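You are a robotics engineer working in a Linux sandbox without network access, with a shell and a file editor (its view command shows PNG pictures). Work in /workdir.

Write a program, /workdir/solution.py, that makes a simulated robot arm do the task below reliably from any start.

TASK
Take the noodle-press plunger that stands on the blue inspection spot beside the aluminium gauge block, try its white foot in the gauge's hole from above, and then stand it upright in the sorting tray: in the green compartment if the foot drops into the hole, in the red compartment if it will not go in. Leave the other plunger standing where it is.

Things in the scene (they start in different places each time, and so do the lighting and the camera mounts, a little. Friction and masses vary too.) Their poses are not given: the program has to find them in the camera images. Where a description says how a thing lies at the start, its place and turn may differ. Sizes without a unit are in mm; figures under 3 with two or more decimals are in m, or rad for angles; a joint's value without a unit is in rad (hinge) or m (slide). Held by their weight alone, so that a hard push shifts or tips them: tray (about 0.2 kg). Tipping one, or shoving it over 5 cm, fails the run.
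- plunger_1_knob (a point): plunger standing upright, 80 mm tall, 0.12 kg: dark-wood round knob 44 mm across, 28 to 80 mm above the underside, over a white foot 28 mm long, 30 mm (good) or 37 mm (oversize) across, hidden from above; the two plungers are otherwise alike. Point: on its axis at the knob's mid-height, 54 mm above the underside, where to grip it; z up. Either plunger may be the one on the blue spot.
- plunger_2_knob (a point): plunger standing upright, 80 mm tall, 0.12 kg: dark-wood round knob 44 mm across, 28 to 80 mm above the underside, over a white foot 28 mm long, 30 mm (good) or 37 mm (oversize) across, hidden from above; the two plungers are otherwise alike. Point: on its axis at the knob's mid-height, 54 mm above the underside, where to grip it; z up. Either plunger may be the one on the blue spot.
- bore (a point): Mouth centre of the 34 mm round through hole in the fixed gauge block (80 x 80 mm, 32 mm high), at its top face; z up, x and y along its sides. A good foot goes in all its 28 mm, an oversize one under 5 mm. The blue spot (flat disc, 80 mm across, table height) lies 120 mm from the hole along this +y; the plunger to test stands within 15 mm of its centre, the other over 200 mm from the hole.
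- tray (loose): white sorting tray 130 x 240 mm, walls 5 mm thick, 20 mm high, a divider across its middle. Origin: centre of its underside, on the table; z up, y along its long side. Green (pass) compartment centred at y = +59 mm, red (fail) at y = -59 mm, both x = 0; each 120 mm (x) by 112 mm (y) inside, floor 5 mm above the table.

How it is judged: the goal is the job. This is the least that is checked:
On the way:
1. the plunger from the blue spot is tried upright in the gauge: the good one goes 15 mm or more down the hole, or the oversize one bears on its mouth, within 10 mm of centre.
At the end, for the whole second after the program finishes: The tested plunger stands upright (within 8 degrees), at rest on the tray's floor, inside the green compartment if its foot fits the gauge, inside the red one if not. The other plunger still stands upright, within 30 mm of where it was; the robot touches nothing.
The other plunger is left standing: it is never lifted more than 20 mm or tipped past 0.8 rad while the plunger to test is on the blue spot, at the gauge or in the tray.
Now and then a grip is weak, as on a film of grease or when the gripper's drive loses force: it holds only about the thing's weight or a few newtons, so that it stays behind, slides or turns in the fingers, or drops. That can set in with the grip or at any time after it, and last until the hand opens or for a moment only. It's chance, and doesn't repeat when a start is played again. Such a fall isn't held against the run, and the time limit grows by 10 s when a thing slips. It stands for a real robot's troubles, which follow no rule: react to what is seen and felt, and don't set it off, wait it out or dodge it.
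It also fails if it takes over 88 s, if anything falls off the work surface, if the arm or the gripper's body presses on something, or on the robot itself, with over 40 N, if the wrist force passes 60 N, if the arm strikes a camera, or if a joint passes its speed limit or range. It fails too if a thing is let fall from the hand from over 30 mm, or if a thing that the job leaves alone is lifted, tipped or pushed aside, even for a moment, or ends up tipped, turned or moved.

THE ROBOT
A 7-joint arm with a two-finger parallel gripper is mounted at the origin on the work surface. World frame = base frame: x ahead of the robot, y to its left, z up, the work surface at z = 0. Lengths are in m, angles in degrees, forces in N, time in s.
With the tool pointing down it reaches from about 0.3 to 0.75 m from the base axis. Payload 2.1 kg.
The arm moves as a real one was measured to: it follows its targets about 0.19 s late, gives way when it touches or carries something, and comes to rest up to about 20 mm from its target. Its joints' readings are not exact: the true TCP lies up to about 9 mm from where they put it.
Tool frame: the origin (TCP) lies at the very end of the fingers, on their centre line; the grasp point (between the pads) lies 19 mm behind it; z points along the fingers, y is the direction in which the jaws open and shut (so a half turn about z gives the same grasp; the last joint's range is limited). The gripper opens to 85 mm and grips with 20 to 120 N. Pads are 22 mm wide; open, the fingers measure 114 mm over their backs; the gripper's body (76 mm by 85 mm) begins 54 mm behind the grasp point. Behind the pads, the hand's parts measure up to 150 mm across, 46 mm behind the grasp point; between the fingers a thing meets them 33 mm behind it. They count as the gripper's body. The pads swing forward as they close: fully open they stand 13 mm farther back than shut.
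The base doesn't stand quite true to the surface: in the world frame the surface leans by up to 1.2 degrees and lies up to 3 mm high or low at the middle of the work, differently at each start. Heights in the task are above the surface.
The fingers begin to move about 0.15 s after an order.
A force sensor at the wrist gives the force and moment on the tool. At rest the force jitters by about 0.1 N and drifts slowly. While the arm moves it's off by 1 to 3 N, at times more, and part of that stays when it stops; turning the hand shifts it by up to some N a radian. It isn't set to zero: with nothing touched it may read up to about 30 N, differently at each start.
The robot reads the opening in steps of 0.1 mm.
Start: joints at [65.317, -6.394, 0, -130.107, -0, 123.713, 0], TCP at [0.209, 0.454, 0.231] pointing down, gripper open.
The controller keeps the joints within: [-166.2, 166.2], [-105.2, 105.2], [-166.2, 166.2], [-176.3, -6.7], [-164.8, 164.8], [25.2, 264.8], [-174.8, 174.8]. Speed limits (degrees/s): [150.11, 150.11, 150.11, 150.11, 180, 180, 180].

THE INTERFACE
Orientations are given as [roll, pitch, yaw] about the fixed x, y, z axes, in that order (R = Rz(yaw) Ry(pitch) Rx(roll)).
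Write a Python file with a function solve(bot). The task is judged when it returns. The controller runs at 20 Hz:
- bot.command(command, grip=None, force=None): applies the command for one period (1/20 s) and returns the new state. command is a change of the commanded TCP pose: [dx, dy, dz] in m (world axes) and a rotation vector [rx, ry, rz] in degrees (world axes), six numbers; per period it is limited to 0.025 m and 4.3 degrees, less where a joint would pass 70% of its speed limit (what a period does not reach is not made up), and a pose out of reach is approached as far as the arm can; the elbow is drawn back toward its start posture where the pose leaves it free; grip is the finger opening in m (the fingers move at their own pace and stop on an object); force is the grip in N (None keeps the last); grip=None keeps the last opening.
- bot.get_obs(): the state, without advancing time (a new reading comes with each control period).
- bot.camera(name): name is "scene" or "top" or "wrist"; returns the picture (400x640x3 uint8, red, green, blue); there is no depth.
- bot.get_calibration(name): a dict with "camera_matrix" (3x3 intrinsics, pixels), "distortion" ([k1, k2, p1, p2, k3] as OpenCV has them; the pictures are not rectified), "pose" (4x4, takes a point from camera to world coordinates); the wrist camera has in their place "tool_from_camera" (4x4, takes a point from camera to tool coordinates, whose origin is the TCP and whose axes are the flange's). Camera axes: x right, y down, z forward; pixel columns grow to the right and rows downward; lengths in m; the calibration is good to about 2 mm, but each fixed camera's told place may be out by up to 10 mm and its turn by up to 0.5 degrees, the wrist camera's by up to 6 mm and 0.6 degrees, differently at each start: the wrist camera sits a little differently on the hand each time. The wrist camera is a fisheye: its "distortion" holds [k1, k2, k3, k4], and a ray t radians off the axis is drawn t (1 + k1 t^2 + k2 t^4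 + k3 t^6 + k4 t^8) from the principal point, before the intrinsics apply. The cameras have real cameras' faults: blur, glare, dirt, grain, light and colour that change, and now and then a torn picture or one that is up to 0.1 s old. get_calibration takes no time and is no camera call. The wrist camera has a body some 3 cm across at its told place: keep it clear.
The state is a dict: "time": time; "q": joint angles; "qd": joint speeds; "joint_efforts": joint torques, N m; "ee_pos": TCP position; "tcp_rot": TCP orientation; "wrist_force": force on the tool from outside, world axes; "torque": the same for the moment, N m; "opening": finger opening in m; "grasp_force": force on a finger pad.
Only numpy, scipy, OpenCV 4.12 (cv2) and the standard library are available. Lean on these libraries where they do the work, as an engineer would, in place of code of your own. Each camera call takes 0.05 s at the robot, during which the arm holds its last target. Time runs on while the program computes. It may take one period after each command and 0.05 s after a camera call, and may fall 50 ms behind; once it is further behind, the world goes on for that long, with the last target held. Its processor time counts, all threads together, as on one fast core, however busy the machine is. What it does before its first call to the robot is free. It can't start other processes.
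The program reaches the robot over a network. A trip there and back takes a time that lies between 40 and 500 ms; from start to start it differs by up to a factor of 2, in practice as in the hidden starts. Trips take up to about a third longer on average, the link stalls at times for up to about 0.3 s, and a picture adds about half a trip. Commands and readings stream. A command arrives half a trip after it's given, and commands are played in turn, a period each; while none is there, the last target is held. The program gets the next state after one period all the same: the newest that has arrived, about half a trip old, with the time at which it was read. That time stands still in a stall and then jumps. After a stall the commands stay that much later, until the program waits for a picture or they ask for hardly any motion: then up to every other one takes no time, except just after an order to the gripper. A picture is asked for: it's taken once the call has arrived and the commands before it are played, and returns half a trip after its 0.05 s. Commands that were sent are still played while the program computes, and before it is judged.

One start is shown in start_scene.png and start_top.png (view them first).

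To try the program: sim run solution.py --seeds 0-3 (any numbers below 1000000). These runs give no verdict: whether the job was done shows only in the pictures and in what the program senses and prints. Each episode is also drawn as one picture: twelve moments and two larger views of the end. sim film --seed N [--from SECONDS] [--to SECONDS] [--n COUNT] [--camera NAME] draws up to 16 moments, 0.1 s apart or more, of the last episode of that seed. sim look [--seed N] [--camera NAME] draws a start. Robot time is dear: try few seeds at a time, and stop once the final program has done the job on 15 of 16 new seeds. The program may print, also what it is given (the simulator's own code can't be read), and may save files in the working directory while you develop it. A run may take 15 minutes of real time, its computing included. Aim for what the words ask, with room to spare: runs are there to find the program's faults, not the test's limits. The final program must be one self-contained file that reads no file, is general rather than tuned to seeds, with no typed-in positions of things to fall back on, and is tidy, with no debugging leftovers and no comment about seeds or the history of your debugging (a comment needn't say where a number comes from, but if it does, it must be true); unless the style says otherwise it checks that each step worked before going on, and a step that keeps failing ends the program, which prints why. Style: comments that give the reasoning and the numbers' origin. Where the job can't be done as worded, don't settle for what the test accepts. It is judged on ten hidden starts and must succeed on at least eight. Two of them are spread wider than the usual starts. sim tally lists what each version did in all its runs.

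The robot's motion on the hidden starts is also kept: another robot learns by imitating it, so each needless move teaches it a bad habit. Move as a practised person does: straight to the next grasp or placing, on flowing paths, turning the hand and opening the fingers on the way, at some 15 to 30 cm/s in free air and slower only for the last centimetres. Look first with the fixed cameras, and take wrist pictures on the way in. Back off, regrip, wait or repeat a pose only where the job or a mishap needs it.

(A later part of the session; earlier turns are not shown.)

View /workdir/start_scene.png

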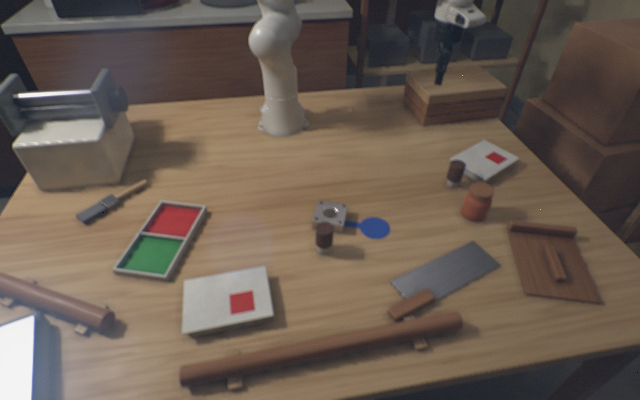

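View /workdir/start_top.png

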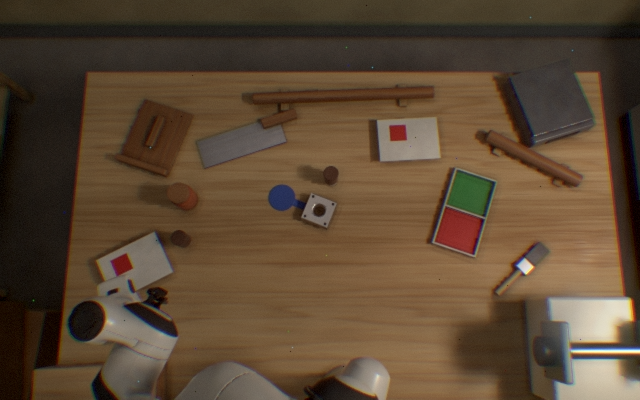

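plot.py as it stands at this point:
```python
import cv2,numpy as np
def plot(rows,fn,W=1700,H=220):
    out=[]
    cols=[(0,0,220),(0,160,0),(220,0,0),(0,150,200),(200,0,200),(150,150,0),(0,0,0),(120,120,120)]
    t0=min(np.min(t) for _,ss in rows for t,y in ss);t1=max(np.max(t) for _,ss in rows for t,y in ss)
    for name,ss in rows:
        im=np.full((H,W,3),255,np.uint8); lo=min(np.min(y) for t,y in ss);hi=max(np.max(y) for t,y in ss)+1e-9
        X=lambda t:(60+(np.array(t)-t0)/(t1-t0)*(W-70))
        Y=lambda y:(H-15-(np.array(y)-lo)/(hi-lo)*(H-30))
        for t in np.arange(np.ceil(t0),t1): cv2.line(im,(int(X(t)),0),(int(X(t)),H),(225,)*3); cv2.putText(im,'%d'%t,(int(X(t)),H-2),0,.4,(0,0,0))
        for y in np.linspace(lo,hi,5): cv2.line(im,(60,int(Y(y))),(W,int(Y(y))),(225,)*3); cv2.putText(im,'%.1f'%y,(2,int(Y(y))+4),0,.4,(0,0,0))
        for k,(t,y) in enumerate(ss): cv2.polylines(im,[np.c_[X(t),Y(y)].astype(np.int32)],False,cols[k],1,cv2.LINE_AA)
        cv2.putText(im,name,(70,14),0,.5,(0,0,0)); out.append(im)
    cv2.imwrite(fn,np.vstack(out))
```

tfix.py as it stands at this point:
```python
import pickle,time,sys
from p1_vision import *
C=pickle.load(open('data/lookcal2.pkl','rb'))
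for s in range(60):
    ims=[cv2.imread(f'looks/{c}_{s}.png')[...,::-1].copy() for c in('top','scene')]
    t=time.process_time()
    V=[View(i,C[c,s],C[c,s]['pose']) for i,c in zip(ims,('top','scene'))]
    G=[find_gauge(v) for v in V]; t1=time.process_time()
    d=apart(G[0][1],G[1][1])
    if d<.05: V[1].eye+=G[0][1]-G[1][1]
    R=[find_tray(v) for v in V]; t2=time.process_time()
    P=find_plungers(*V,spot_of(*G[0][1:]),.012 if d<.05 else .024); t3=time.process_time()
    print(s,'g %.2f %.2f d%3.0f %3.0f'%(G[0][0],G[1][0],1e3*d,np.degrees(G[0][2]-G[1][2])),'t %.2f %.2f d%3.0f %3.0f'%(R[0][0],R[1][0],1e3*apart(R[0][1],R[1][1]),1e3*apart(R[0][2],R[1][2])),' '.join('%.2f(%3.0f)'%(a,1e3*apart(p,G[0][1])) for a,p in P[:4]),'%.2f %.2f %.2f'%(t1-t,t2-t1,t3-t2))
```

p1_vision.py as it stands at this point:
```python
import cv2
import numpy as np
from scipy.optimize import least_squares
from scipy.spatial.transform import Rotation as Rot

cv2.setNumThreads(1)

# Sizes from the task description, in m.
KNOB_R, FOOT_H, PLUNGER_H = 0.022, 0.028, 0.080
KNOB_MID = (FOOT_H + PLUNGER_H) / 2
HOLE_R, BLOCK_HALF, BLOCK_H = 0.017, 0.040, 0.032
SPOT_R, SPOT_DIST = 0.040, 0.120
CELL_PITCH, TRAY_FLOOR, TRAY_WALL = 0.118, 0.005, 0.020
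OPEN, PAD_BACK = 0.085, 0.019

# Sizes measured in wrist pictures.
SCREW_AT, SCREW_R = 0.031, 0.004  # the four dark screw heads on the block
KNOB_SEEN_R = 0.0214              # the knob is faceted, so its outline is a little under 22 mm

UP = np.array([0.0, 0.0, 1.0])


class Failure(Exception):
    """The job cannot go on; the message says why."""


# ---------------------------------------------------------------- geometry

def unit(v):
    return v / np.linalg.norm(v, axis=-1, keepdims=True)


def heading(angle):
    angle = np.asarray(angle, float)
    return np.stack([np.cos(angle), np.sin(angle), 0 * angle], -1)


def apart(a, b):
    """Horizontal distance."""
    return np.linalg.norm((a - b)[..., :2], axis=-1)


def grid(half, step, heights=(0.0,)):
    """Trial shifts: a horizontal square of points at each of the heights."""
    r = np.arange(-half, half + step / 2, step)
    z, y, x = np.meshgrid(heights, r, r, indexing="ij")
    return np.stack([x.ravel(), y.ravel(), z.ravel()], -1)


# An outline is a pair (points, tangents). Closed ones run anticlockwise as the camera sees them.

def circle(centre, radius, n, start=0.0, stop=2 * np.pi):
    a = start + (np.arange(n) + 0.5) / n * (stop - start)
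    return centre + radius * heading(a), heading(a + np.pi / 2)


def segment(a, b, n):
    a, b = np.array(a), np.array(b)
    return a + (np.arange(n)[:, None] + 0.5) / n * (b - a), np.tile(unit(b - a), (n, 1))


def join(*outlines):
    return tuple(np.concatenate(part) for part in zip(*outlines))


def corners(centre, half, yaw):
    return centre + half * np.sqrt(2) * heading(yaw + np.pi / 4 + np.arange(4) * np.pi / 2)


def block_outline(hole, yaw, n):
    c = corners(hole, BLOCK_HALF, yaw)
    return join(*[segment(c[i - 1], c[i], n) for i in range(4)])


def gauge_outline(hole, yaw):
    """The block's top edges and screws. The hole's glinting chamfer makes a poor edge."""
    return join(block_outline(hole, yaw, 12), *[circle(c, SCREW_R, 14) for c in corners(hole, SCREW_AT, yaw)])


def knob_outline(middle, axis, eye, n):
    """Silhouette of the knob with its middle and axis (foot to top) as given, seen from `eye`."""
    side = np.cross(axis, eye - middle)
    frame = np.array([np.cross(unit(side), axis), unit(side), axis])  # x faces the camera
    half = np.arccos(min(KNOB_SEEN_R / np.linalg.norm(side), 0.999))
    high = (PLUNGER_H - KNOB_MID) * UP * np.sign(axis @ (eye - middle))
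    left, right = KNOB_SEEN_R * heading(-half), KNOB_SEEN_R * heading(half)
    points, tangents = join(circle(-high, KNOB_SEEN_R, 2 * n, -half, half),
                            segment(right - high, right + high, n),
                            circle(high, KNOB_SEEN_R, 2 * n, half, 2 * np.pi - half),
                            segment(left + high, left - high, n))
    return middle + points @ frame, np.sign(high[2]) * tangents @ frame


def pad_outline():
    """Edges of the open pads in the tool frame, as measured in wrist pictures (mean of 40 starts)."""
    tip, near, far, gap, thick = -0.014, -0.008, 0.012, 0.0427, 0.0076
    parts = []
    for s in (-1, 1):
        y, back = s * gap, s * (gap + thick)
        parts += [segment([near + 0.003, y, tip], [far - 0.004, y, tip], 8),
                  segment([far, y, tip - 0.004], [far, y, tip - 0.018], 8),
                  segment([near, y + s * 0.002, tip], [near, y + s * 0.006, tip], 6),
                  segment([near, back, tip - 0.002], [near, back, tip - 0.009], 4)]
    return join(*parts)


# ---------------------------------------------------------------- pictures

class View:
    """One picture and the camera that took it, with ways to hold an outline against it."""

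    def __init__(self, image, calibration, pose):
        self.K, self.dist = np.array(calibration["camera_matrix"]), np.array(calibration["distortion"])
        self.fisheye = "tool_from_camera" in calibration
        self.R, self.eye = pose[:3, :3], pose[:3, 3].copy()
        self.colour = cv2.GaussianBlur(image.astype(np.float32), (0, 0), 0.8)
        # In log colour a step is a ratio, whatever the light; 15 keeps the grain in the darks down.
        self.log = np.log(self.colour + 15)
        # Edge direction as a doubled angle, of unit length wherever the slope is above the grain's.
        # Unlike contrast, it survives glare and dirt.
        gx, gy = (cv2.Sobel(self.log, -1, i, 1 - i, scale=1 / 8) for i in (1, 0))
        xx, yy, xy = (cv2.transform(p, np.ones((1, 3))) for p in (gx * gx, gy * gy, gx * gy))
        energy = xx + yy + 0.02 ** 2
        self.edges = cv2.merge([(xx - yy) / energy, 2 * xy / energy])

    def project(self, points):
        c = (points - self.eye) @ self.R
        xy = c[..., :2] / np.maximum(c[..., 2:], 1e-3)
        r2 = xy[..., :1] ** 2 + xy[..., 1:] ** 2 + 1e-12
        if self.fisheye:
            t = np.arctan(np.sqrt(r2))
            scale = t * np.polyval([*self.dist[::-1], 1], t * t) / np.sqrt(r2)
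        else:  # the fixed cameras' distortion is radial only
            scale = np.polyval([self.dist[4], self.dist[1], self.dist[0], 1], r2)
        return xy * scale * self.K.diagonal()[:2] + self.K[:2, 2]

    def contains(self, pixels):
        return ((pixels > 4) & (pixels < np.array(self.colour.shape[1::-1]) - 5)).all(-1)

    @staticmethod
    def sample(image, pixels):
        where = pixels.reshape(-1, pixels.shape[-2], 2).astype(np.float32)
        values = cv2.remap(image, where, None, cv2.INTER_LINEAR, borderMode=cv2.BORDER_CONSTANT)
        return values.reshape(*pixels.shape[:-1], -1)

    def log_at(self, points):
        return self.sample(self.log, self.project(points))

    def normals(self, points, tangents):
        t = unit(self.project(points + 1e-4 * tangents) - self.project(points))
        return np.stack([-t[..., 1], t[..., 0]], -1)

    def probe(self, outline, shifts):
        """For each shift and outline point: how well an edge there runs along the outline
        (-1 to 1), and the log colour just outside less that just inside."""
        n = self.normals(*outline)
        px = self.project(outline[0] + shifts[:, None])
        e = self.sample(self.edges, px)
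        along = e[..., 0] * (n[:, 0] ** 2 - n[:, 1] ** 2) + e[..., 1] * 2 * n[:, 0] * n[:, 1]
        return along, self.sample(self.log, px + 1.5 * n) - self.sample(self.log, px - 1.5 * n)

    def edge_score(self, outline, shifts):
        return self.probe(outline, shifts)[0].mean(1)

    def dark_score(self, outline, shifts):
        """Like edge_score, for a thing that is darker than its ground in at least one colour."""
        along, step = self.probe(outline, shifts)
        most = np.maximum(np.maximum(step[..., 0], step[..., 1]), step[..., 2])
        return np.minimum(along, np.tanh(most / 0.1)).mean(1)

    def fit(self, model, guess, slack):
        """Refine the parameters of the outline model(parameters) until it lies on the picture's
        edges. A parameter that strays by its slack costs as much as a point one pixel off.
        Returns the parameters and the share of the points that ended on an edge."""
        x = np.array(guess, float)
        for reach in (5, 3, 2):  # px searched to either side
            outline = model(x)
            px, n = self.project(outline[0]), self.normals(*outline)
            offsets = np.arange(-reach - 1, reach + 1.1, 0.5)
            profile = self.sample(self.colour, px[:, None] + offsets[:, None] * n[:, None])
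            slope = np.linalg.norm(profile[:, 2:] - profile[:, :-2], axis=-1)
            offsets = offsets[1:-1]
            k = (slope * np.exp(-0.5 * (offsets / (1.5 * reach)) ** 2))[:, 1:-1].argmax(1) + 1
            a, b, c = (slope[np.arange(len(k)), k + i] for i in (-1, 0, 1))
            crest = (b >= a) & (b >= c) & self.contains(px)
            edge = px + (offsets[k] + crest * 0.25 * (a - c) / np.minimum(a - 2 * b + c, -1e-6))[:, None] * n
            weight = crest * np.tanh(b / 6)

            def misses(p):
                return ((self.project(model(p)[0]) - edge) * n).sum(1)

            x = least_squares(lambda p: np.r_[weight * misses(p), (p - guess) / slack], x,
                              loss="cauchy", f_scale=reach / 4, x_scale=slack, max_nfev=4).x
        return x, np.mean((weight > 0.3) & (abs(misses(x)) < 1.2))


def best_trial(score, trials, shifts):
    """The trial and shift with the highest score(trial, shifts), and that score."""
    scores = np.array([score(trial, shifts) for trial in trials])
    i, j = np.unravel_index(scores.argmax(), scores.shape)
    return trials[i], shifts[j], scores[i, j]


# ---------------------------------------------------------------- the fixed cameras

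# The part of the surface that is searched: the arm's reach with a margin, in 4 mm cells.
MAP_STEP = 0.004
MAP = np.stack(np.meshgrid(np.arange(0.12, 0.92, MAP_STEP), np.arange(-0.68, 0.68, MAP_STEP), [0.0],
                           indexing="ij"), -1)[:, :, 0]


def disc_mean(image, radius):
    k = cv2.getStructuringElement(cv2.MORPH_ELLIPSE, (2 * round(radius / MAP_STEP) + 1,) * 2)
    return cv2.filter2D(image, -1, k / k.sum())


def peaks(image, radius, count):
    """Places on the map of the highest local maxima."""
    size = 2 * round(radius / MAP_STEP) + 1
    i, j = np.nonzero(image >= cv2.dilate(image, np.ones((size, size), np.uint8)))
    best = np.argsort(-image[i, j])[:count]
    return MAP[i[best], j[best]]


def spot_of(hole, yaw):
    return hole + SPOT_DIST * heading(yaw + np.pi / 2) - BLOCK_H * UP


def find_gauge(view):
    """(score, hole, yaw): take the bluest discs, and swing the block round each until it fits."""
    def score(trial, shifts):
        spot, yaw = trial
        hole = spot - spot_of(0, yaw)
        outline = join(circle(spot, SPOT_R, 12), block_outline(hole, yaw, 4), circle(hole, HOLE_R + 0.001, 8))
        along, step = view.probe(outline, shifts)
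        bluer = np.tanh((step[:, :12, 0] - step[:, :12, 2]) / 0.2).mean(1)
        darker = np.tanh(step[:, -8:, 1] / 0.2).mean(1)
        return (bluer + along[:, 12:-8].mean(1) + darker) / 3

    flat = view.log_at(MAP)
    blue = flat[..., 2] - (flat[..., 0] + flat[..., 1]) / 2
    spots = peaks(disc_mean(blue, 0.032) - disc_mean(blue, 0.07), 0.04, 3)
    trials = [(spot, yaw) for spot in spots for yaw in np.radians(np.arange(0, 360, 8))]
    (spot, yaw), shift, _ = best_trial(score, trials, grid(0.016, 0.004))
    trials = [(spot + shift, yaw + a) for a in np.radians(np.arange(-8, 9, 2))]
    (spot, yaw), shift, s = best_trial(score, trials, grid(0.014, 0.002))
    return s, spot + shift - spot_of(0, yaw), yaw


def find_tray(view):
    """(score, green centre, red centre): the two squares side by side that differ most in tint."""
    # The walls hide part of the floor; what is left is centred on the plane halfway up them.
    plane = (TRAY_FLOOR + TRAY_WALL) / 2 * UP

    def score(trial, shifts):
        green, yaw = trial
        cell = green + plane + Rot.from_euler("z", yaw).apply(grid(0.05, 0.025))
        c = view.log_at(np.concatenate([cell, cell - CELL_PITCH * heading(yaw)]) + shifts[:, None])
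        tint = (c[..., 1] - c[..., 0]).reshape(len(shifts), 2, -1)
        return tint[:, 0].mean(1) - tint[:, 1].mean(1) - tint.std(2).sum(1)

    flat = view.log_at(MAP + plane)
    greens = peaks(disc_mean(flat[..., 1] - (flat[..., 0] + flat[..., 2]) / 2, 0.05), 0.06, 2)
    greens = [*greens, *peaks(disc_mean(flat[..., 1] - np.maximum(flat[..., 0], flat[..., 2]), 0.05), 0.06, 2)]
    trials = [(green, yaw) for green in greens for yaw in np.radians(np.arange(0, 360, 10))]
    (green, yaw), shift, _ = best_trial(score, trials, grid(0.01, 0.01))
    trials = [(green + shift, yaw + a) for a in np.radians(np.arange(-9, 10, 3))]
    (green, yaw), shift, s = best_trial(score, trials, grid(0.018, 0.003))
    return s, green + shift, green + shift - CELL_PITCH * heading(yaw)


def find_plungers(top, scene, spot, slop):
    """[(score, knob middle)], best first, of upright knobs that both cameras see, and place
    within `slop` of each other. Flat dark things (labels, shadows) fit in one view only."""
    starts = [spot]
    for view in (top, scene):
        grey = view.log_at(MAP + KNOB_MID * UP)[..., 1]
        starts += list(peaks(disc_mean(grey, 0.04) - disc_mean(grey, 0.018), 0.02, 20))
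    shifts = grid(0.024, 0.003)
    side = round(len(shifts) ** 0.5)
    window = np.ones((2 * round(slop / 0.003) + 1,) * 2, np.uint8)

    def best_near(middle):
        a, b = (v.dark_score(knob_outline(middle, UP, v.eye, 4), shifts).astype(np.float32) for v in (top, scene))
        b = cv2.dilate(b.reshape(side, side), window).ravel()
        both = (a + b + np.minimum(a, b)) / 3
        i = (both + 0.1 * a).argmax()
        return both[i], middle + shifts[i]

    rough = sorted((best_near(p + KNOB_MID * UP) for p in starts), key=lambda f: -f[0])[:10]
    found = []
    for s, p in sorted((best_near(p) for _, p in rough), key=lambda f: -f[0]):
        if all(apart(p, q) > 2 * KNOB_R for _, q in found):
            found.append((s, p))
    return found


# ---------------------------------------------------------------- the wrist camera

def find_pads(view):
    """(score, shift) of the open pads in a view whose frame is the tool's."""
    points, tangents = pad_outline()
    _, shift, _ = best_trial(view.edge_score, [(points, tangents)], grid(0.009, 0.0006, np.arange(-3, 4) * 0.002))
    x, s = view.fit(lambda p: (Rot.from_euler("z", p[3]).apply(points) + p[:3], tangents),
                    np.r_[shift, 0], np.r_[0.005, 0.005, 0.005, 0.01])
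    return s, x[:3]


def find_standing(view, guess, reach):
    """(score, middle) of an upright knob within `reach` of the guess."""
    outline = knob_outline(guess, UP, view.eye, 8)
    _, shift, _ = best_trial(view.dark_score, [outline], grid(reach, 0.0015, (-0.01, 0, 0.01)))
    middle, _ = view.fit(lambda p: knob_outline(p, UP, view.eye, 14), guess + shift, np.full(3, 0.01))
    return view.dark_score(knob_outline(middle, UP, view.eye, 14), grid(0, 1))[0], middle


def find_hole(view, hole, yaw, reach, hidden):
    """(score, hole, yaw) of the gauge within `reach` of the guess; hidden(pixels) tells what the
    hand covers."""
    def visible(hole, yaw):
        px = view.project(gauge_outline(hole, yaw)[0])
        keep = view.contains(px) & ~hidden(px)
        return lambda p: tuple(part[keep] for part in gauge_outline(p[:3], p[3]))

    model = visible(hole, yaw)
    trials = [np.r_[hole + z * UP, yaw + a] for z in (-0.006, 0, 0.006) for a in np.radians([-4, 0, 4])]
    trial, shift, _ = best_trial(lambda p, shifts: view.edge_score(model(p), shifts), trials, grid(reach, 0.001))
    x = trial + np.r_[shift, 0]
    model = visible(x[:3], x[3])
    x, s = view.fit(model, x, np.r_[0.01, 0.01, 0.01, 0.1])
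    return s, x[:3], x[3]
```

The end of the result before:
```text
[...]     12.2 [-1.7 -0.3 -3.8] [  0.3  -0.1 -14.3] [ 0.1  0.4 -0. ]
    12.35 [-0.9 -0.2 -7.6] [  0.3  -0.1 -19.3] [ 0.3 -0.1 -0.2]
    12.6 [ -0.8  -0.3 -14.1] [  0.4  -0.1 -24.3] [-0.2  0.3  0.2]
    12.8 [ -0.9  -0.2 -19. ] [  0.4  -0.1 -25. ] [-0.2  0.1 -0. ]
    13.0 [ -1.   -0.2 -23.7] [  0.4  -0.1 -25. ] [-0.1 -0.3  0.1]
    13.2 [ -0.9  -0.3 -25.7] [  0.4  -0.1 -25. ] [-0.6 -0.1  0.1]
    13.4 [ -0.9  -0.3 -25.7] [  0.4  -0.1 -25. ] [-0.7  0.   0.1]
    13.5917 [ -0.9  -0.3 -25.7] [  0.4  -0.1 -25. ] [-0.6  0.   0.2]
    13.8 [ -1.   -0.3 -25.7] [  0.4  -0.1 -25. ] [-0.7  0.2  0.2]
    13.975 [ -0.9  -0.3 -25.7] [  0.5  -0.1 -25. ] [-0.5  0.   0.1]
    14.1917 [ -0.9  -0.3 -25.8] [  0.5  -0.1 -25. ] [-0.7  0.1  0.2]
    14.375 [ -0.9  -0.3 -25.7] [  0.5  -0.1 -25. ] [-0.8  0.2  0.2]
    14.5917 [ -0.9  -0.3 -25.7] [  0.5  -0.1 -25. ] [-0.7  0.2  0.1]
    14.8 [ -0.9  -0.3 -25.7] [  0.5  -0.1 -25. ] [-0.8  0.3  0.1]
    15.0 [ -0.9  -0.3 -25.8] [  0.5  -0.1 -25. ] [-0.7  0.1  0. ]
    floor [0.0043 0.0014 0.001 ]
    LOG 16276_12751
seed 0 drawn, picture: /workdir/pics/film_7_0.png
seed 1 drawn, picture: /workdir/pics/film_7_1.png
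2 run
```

```bash
cd /workdir; cat > show.py <<'E'
import pickle,cv2,sys,numpy as np
from plot import plot
def load(s): return pickle.load(open(f'data/run{s}.pkl','rb'))
def pics(seeds,fn,sc=.6):
    R=[]
    for s in seeds:
        r=[]
        for n,im,o in load(s)['pics']:
            if n=='wrist':
                i=cv2.resize(im,None,fx=sc,fy=sc,interpolation=cv2.INTER_AREA); cv2.putText(i,'%s t%.1f'%(s,o['time']),(4,14),0,.5,(0,255,0)); r.append(i)
        R.append(r)
    n=max(map(len,R)); cv2.imwrite(fn,np.vstack([np.hstack(r+[r[0]*0]*(n-len(r))) for r in R])[...,::-1])
def curves(s,fn):
    d=load(s);L=d['log']; g=lambda k:np.array([o[k] for o in L]); t=g('time'); p=g('ee_pos'); c=g('cmd')+d['o0']['ee_pos']
    r=g('tcp_rot'); r[:,0]=r[:,0]%360-180
    tt=np.unique(t); v=np.linalg.norm(np.gradient(np.array([np.interp(tt,t,x) for x in p.T]),tt,axis=1),axis=0)
    plot([('z',[(t,1e3*p[:,2]),(t,1e3*c[:,2])]),('speed',[(tt,100*v)]),('err',[(t,1e3*(p-c)[:,i].clip(-.02,.02)) for i in range(3)]),('rot',[(t,r[:,i].clip(-3,3)) for i in range(2)]),('F',[(t,(g('wrist_force')-g('wrist_force')[0])[:,i]) for i in range(3)]),('grip',[(t,1e3*g('opening')),(t,g('grasp_force'))])],fn)
E
python3 -c "
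from show import *
P=[[im for n,im,o in load(s)['pics'] if n=='wrist'][1:] for s in (0,1)]
cv2.imwrite('m1.png',np.vstack([np.hstack(p[3*k:3*k+3]) for p in P for k in range(2)])[...,::-1]); curves(0,'m2.png')"
```

View /workdir/m1.png

View /workdir/m2.png

View /workdir/pics/film_7_0.png

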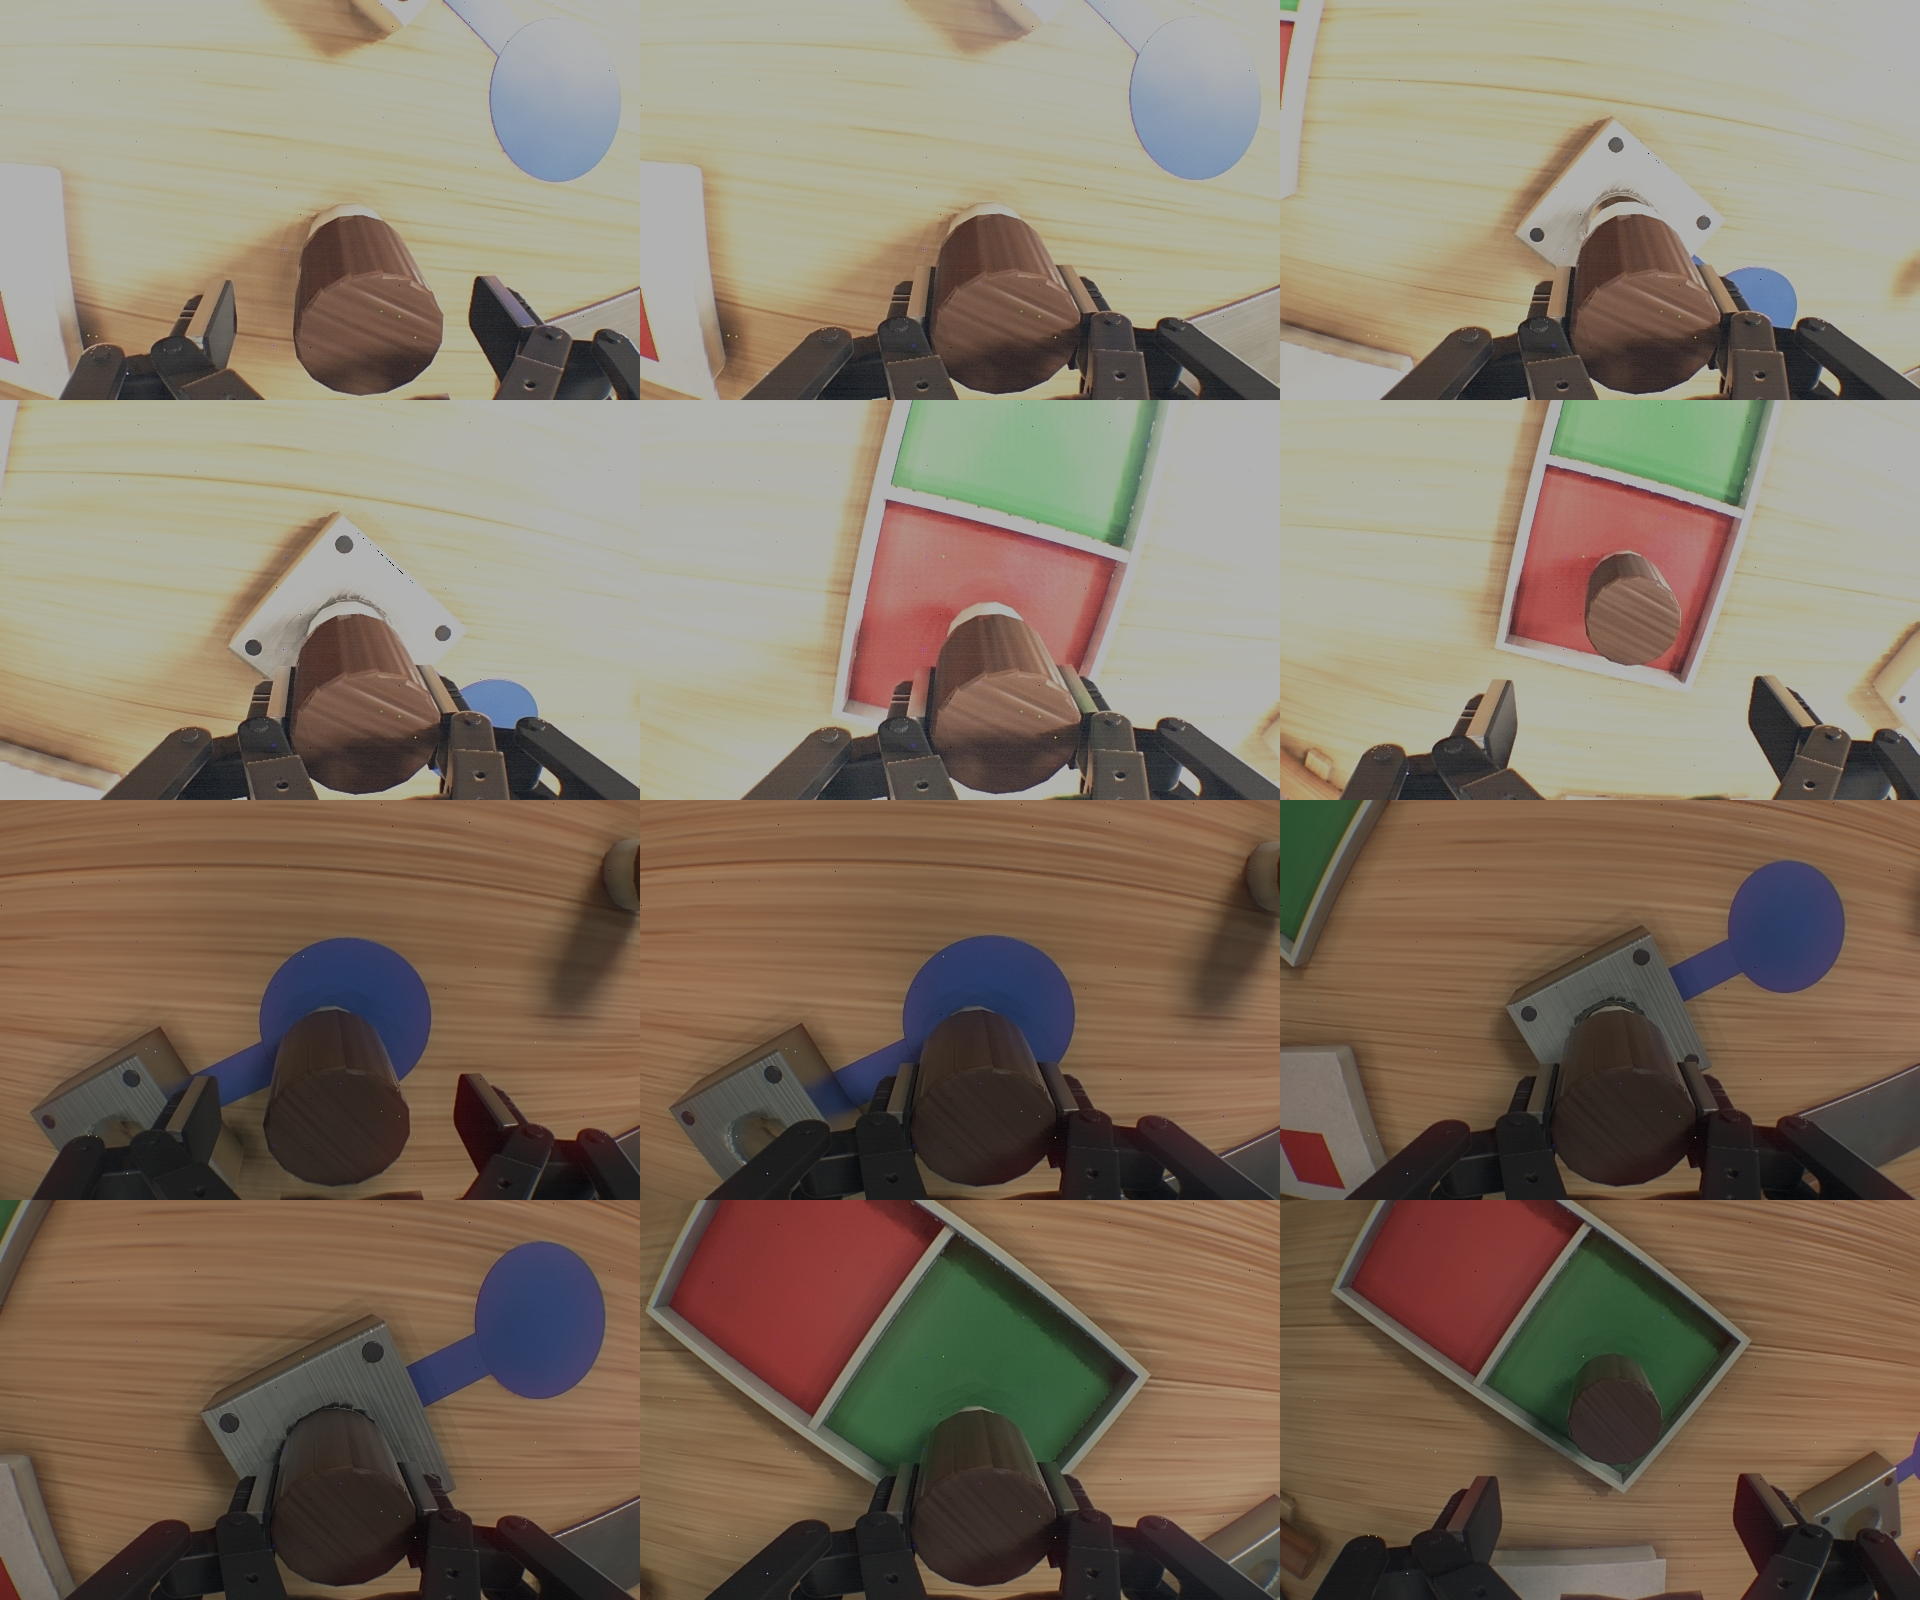

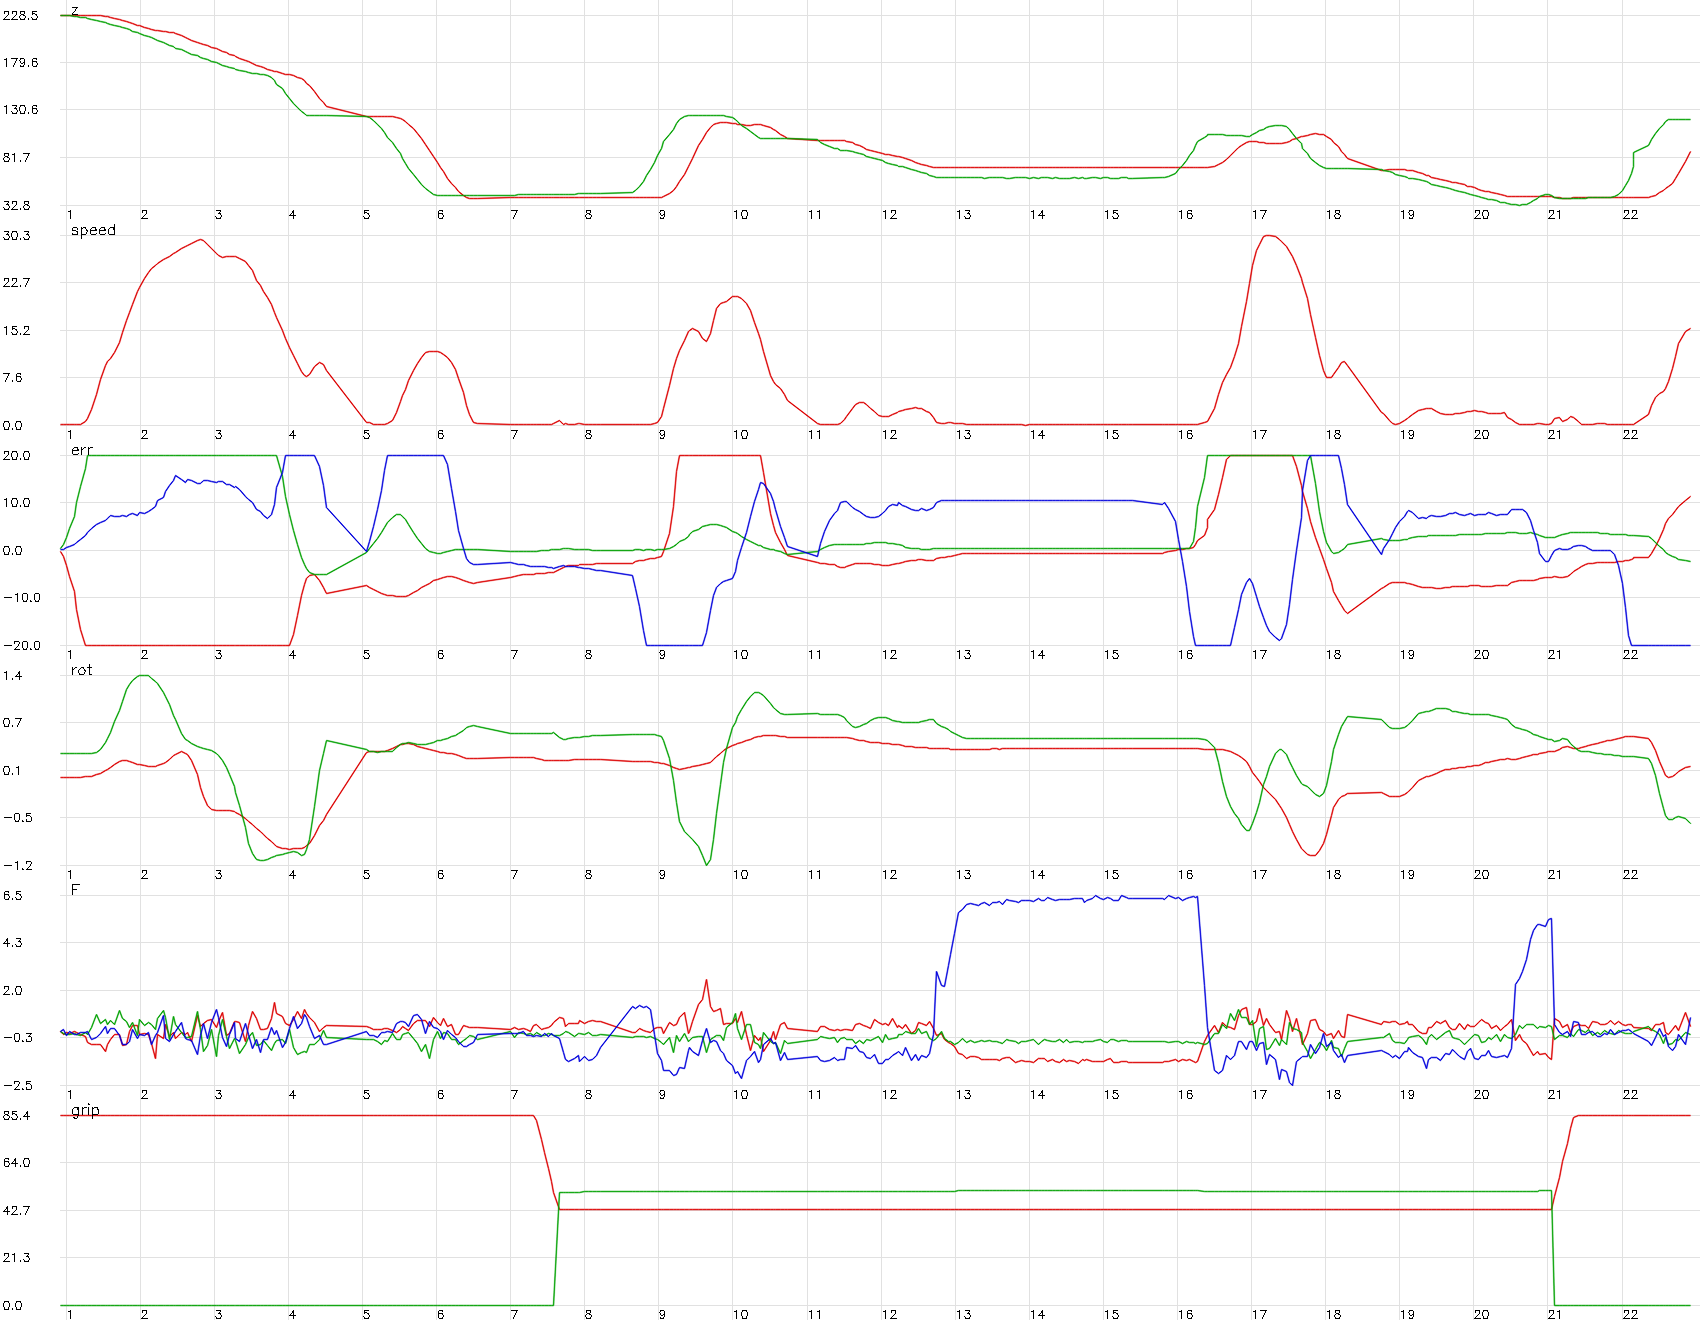

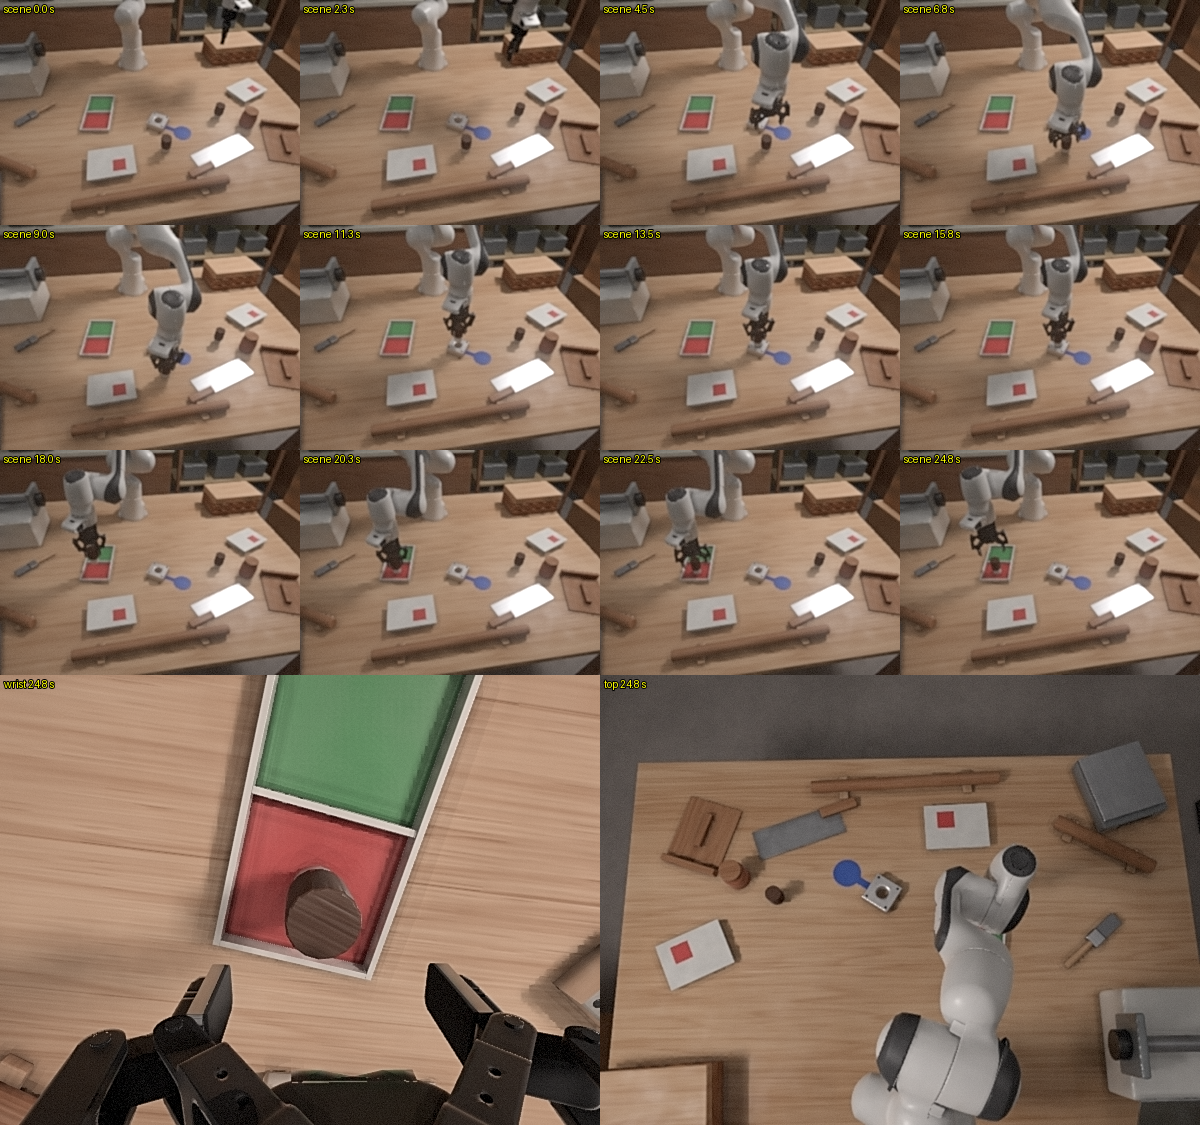

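```bash
cd /workdir; python3 - <<'E'
s=open('p1_vision.py').read()
a=s.index('def knob_outline');b=s.index('def pad_outline')
s=s[:a]+'''def knob_outline(middle, axis, eye, n):
    """Silhouette of the knob with its middle and axis (foot to top) as given, seen from `eye`."""
    side = unit(np.cross(axis, eye - middle))
    frame = np.array([np.cross(side, axis), side, axis])  # its x faces the camera
    camera = frame @ (eye - middle)
    half = np.arccos(min(KNOB_SEEN_R / camera[0], 0.999))
    end = (PLUNGER_H - KNOB_MID) * UP
    parts = [segment(rim - end, rim + end, n) for rim in KNOB_SEEN_R * heading([-half, half])]
    for face in (end, -end):  # the far half of the rim if the camera sees the face, else the near half
        arc = (half, 2 * np.pi - half) if face @ (camera - face) > 0 else (-half, half)
        parts.append(circle(face, KNOB_SEEN_R, 2 * n, *arc))
    points, tangents = join(*parts)
    sense = np.sign((np.cross(tangents, camera - points) * points).sum(1, keepdims=True))
    return middle + points @ frame, sense * tangents @ frame


'''+s[b:]
s=s.replace("0.018), 0.02, 20))","0.018), 0.02, 30))").replace("key=lambda f: -f[0])[:10]","key=lambda f: -f[0])[:14]")
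s+='''

def find_held(view, middle, axis):
    """(score, middle, axis) of the knob between the pads, in a view whose frame is the tool's.
    The pads leave it free to slide in x and z and to turn about y."""
    def tilted(angle):
        return Rot.from_euler("y", angle).apply(axis)

    def outline(p, n=14):
        return knob_outline(p[:3], tilted(p[3]), view.eye, n)

    def refined(start):
        x, _ = view.fit(outline, start, np.r_[0.005, 0.002, 0.005, 0.005 + abs(start[3]) / 4])
        return view.edge_score(outline(x), grid(0, 1))[0], x[:3], tilted(x[3])

    def search(depths, angles, reach):
        trials = [np.r_[middle + z * UP, a] for z in depths for a in np.radians(angles)]
        shifts = grid(reach, 0.001)
        trial, shift, _ = best_trial(lambda p, s: view.edge_score(outline(p, 8), s), trials,
                                     shifts[abs(shifts[:, 1]) < 0.0025])
        return refined(trial + np.r_[shift, 0])

    unmoved = search([-0.003, 0, 0.003], [0], 0.004)
    if unmoved[0] > 0.75:
        return unmoved
    moved = search(np.arange(-0.024, 0.04, 0.004), np.arange(-32, 33, 4), 0.016)
    return moved if moved[0] > unmoved[0] + 0.08 else unmoved
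'''
open('p1_vision.py','w').write(s)
E
cat > theld.py <<'E'
import pickle,time,sys
from p1_vision import *
T=[]
for s in map(int,sys.argv[1:]):
    d=pickle.load(open(f'data/run{s}.pkl','rb')); c=d['cal']['wrist']; M=c['tool_from_camera'].copy()
    W=[(im,o) for n,im,o in d['pics'] if n=='wrist']
    q,sh=find_pads(View(W[0][0],c,M)); M[:3,3]-=sh
    for im,o in W:
        if not .03<o['opening']<.05: continue
        v=View(im,c,M); t=time.time()
        q,m,a=find_held(v,np.array([0,0,-.016]),-UP); print(s,round(q,2),(1e3*m).round(1),np.degrees(a[0]).round(1),(1e3*(m-KNOB_MID*a)).round(1),round(time.time()-t,2))
        b=cv2.resize(im,None,fx=2,fy=2)
        for u in v.project(knob_outline(m,a,v.eye,14)[0]): cv2.circle(b,tuple(((u+.5)*2-.5).round().astype(int)),1,(0,255,0),-1)
        T.append(b[360:,480:920])
T+=[T[0]*0]*(-len(T)%4)
cv2.imwrite('m1.png',np.vstack([np.hstack(T[k:k+4]) for k in range(0,len(T),4)])[...,::-1])
E
python3 theld.py 0 1; OMP_NUM_THREADS=1 python3 tfix.py | sed -n '13p;18p;33p;44p'
```

View /workdir/m1.png

```text
0 0.87 [ -4.6  -0.2 -18.9] -3.5 [-1.2 -0.2 35. ] 0.04
0 0.83 [ -2.9  -0.5 -16.4] -0.7 [-2.2 -0.5 37.5] 0.02
0 0.87 [ -4.4  -0.3 -18.8] -3.4 [-1.2 -0.3 35.1] 0.02
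0 0.78 [ -4.6  -0.3 -18.9] -3.8 [-1.  -0.3 35. ] 0.04
1 0.85 [ -4.    0.2 -15.6] -2.6 [-1.6  0.2 38.4] 0.04
1 0.74 [ -4.1   0.2 -15.5] -2.1 [-2.2  0.2 38.5] 0.49
1 0.68 [ -4.3   0.2 -15.3] -0.0 [-4.3  0.2 38.7] 0.46
1 0.82 [ -3.9   0.1 -15.5] -2.7 [-1.4  0.1 38.5] 0.02
12 g 0.93 0.87 d 30   0 t 0.96 0.68 d  7   7 0.73(198) 0.72(129) 0.48(435) 0.34(  3) 0.32 0.07 0.16
17 g 0.92 0.91 d  7   0 t 0.61 0.68 d  6   6 0.73(104) 0.47(351) 0.47(333) 0.26( 11) 0.22 0.07 0.15
32 g 0.96 0.95 d 12  -4 t 1.11 0.53 d  6   8 0.76(353) 0.62(317) 0.42(315) 0.37(  7) 0.19 0.08 0.19
43 g 0.98 0.96 d 26   0 t 1.19 0.53 d  8  10 0.79(340) 0.58(224) 0.43(332) 0.36(  5) 0.20 0.06 0.14
```

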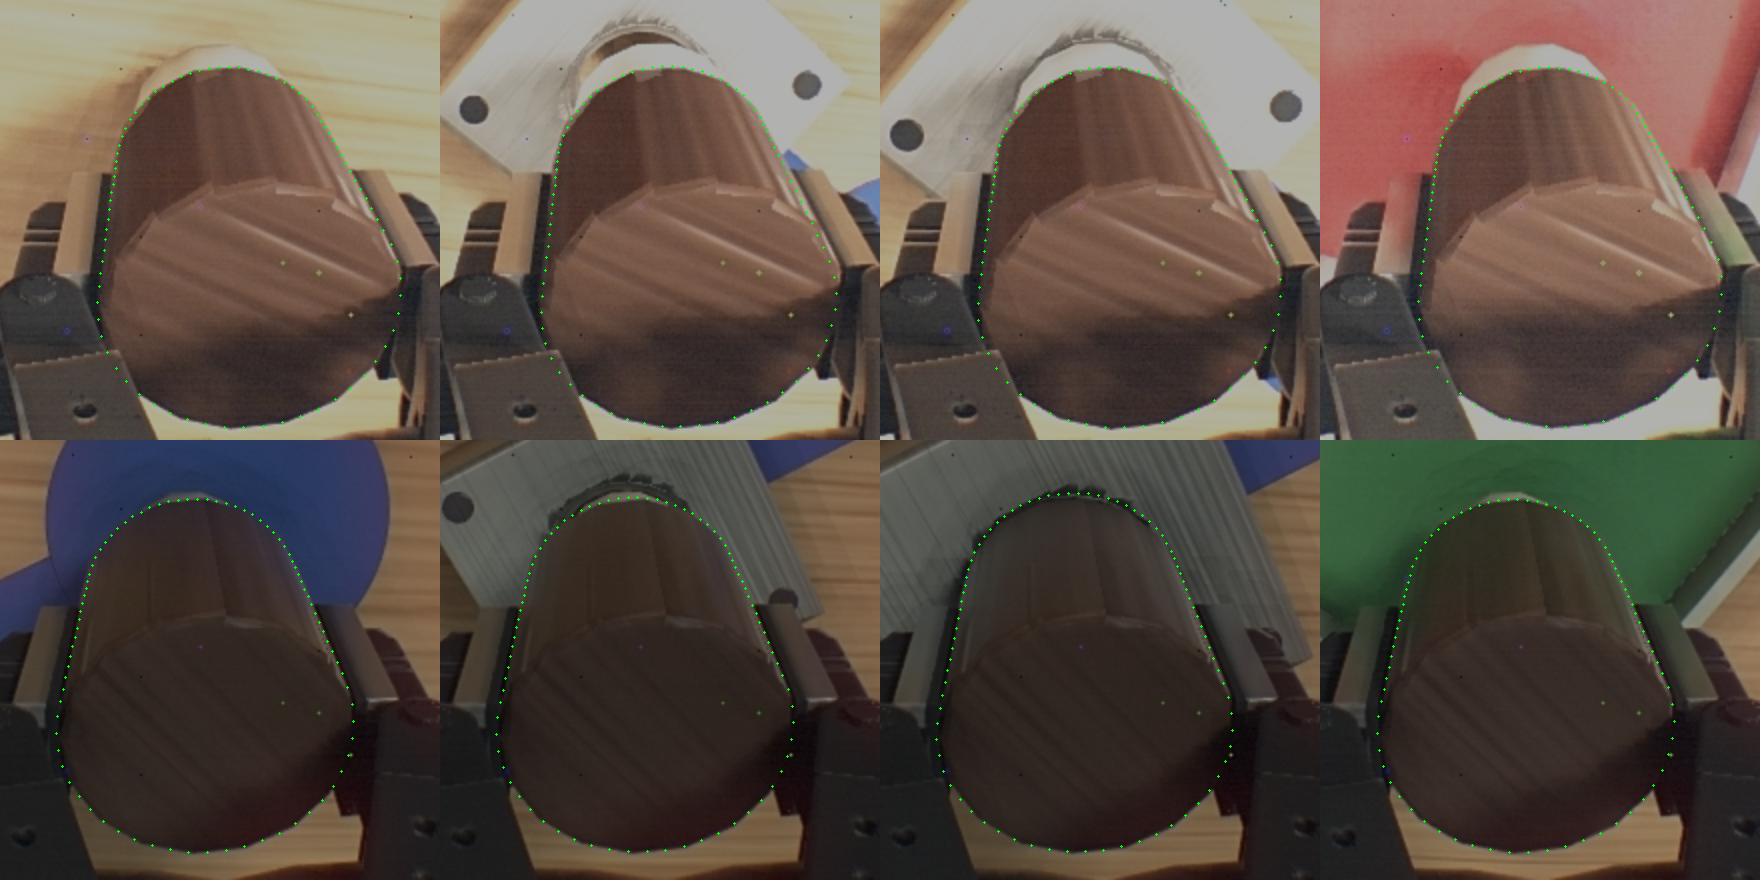

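```bash
cd /workdir; python3 - <<'E'
s=open('p1_vision.py').read()
s=s.replace('''KNOB_SEEN_R = 0.0214              # the knob is faceted, so its outline is a little under 22 mm
''','''KNOB_SEEN_R = 0.0218              # facets make the knob's outline a little narrower,
KNOB_SEEN_HALF = 0.0245           # and bevels a little shorter, than its full size
''').replace("end = (PLUNGER_H - KNOB_MID) * UP","end = KNOB_SEEN_HALF * UP")
s=s.replace("def fit(self, model, guess, slack):","def fit(self, model, guess, slack, dark=False):")
s=s.replace('''one pixel off.
''','''one pixel off.
        With `dark`, edges that are darker on the inside are preferred.
''')
s=s.replace('''            slope = np.linalg.norm(profile[:, 2:] - profile[:, :-2], axis=-1)
''','''            rise = profile[:, 2:] - profile[:, :-2]
            slope = np.linalg.norm(np.maximum(rise, -0.4 * rise) if dark else rise, axis=-1)
''')
s=s.replace("guess + shift, np.full(3, 0.01))","guess + shift, np.full(3, 0.01), dark=True)").replace("abs(start[3]) / 4])","abs(start[3]) / 4], dark=True)")
open('p1_vision.py','w').write(s)
E
cat > tk.py <<'E'
import pickle,p1_vision as pv
from p1_vision import *
for s in (0,1):
    d=pickle.load(open(f'data/run{s}.pkl','rb')); c=d['cal']['wrist']; M=c['tool_from_camera'].copy()
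    W=[(im,o) for n,im,o in d['pics'] if n=='wrist']
    q,sh=find_pads(View(W[0][0],c,M)); M[:3,3]-=sh
    g=np.array([[.6827,.0715,.0574],[.6049,.1292,.0534]][s])
    for k in (0,1,2,3,4,5):
        im,o=W[k]
        T=np.eye(4);R=Rot.from_euler('xyz',o['tcp_rot'],degrees=True);T[:3,:3]=R.as_matrix();T[:3,3]=o['ee_pos']
        if k==2: ax=R.inv().apply(UP); m=R.inv().apply(g-o['ee_pos'])
        v=View(im,c,T@M if k<2 else M)
        def model(p):
            pv.KNOB_SEEN_HALF=p[3]; return knob_outline(p[:3],UP if k<2 else ax,v.eye,20)
        x=np.r_[g if k<2 else m,.0245]
        for i in range(2): x,q=v.fit(model,x,np.full(4,.01),dark=True)
        print(s,k,(1e3*x).round(1),round(q,2),(1e3*m).round(1) if k==2 else '')
E
python3 tk.py
```

```text
0 0 [683.   71.5  57.5  24.1] 0.92 
0 1 [681.   72.5  57.6  24.8] 0.7 
0 2 [ -3.1  -0.4 -17.8  24.6] 0.75 [ -1.6  -0.2 -17.2]
0 3 [ -2.9  -0.3 -17.7  24.6] 0.71 
0 4 [ -3.1  -0.4 -17.9  24.5] 0.77 
0 5 [ -3.8  -0.4 -19.3  23.6] 0.76 
1 0 [606.6 129.1  50.   25.8] 0.75 
1 1 [606.3 129.5  49.2  27.4] 0.72 
1 2 [ -1.9   0.2 -12.8  25.6] 0.69 [ -2.2   0.5 -14.3]
1 3 [ -2.1   0.2 -13.1  25.5] 0.69 
1 4 [ -3.2   0.1 -12.6  27.1] 0.61 
1 5 [ -2.1   0.1 -13.3  25.3] 0.69
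```

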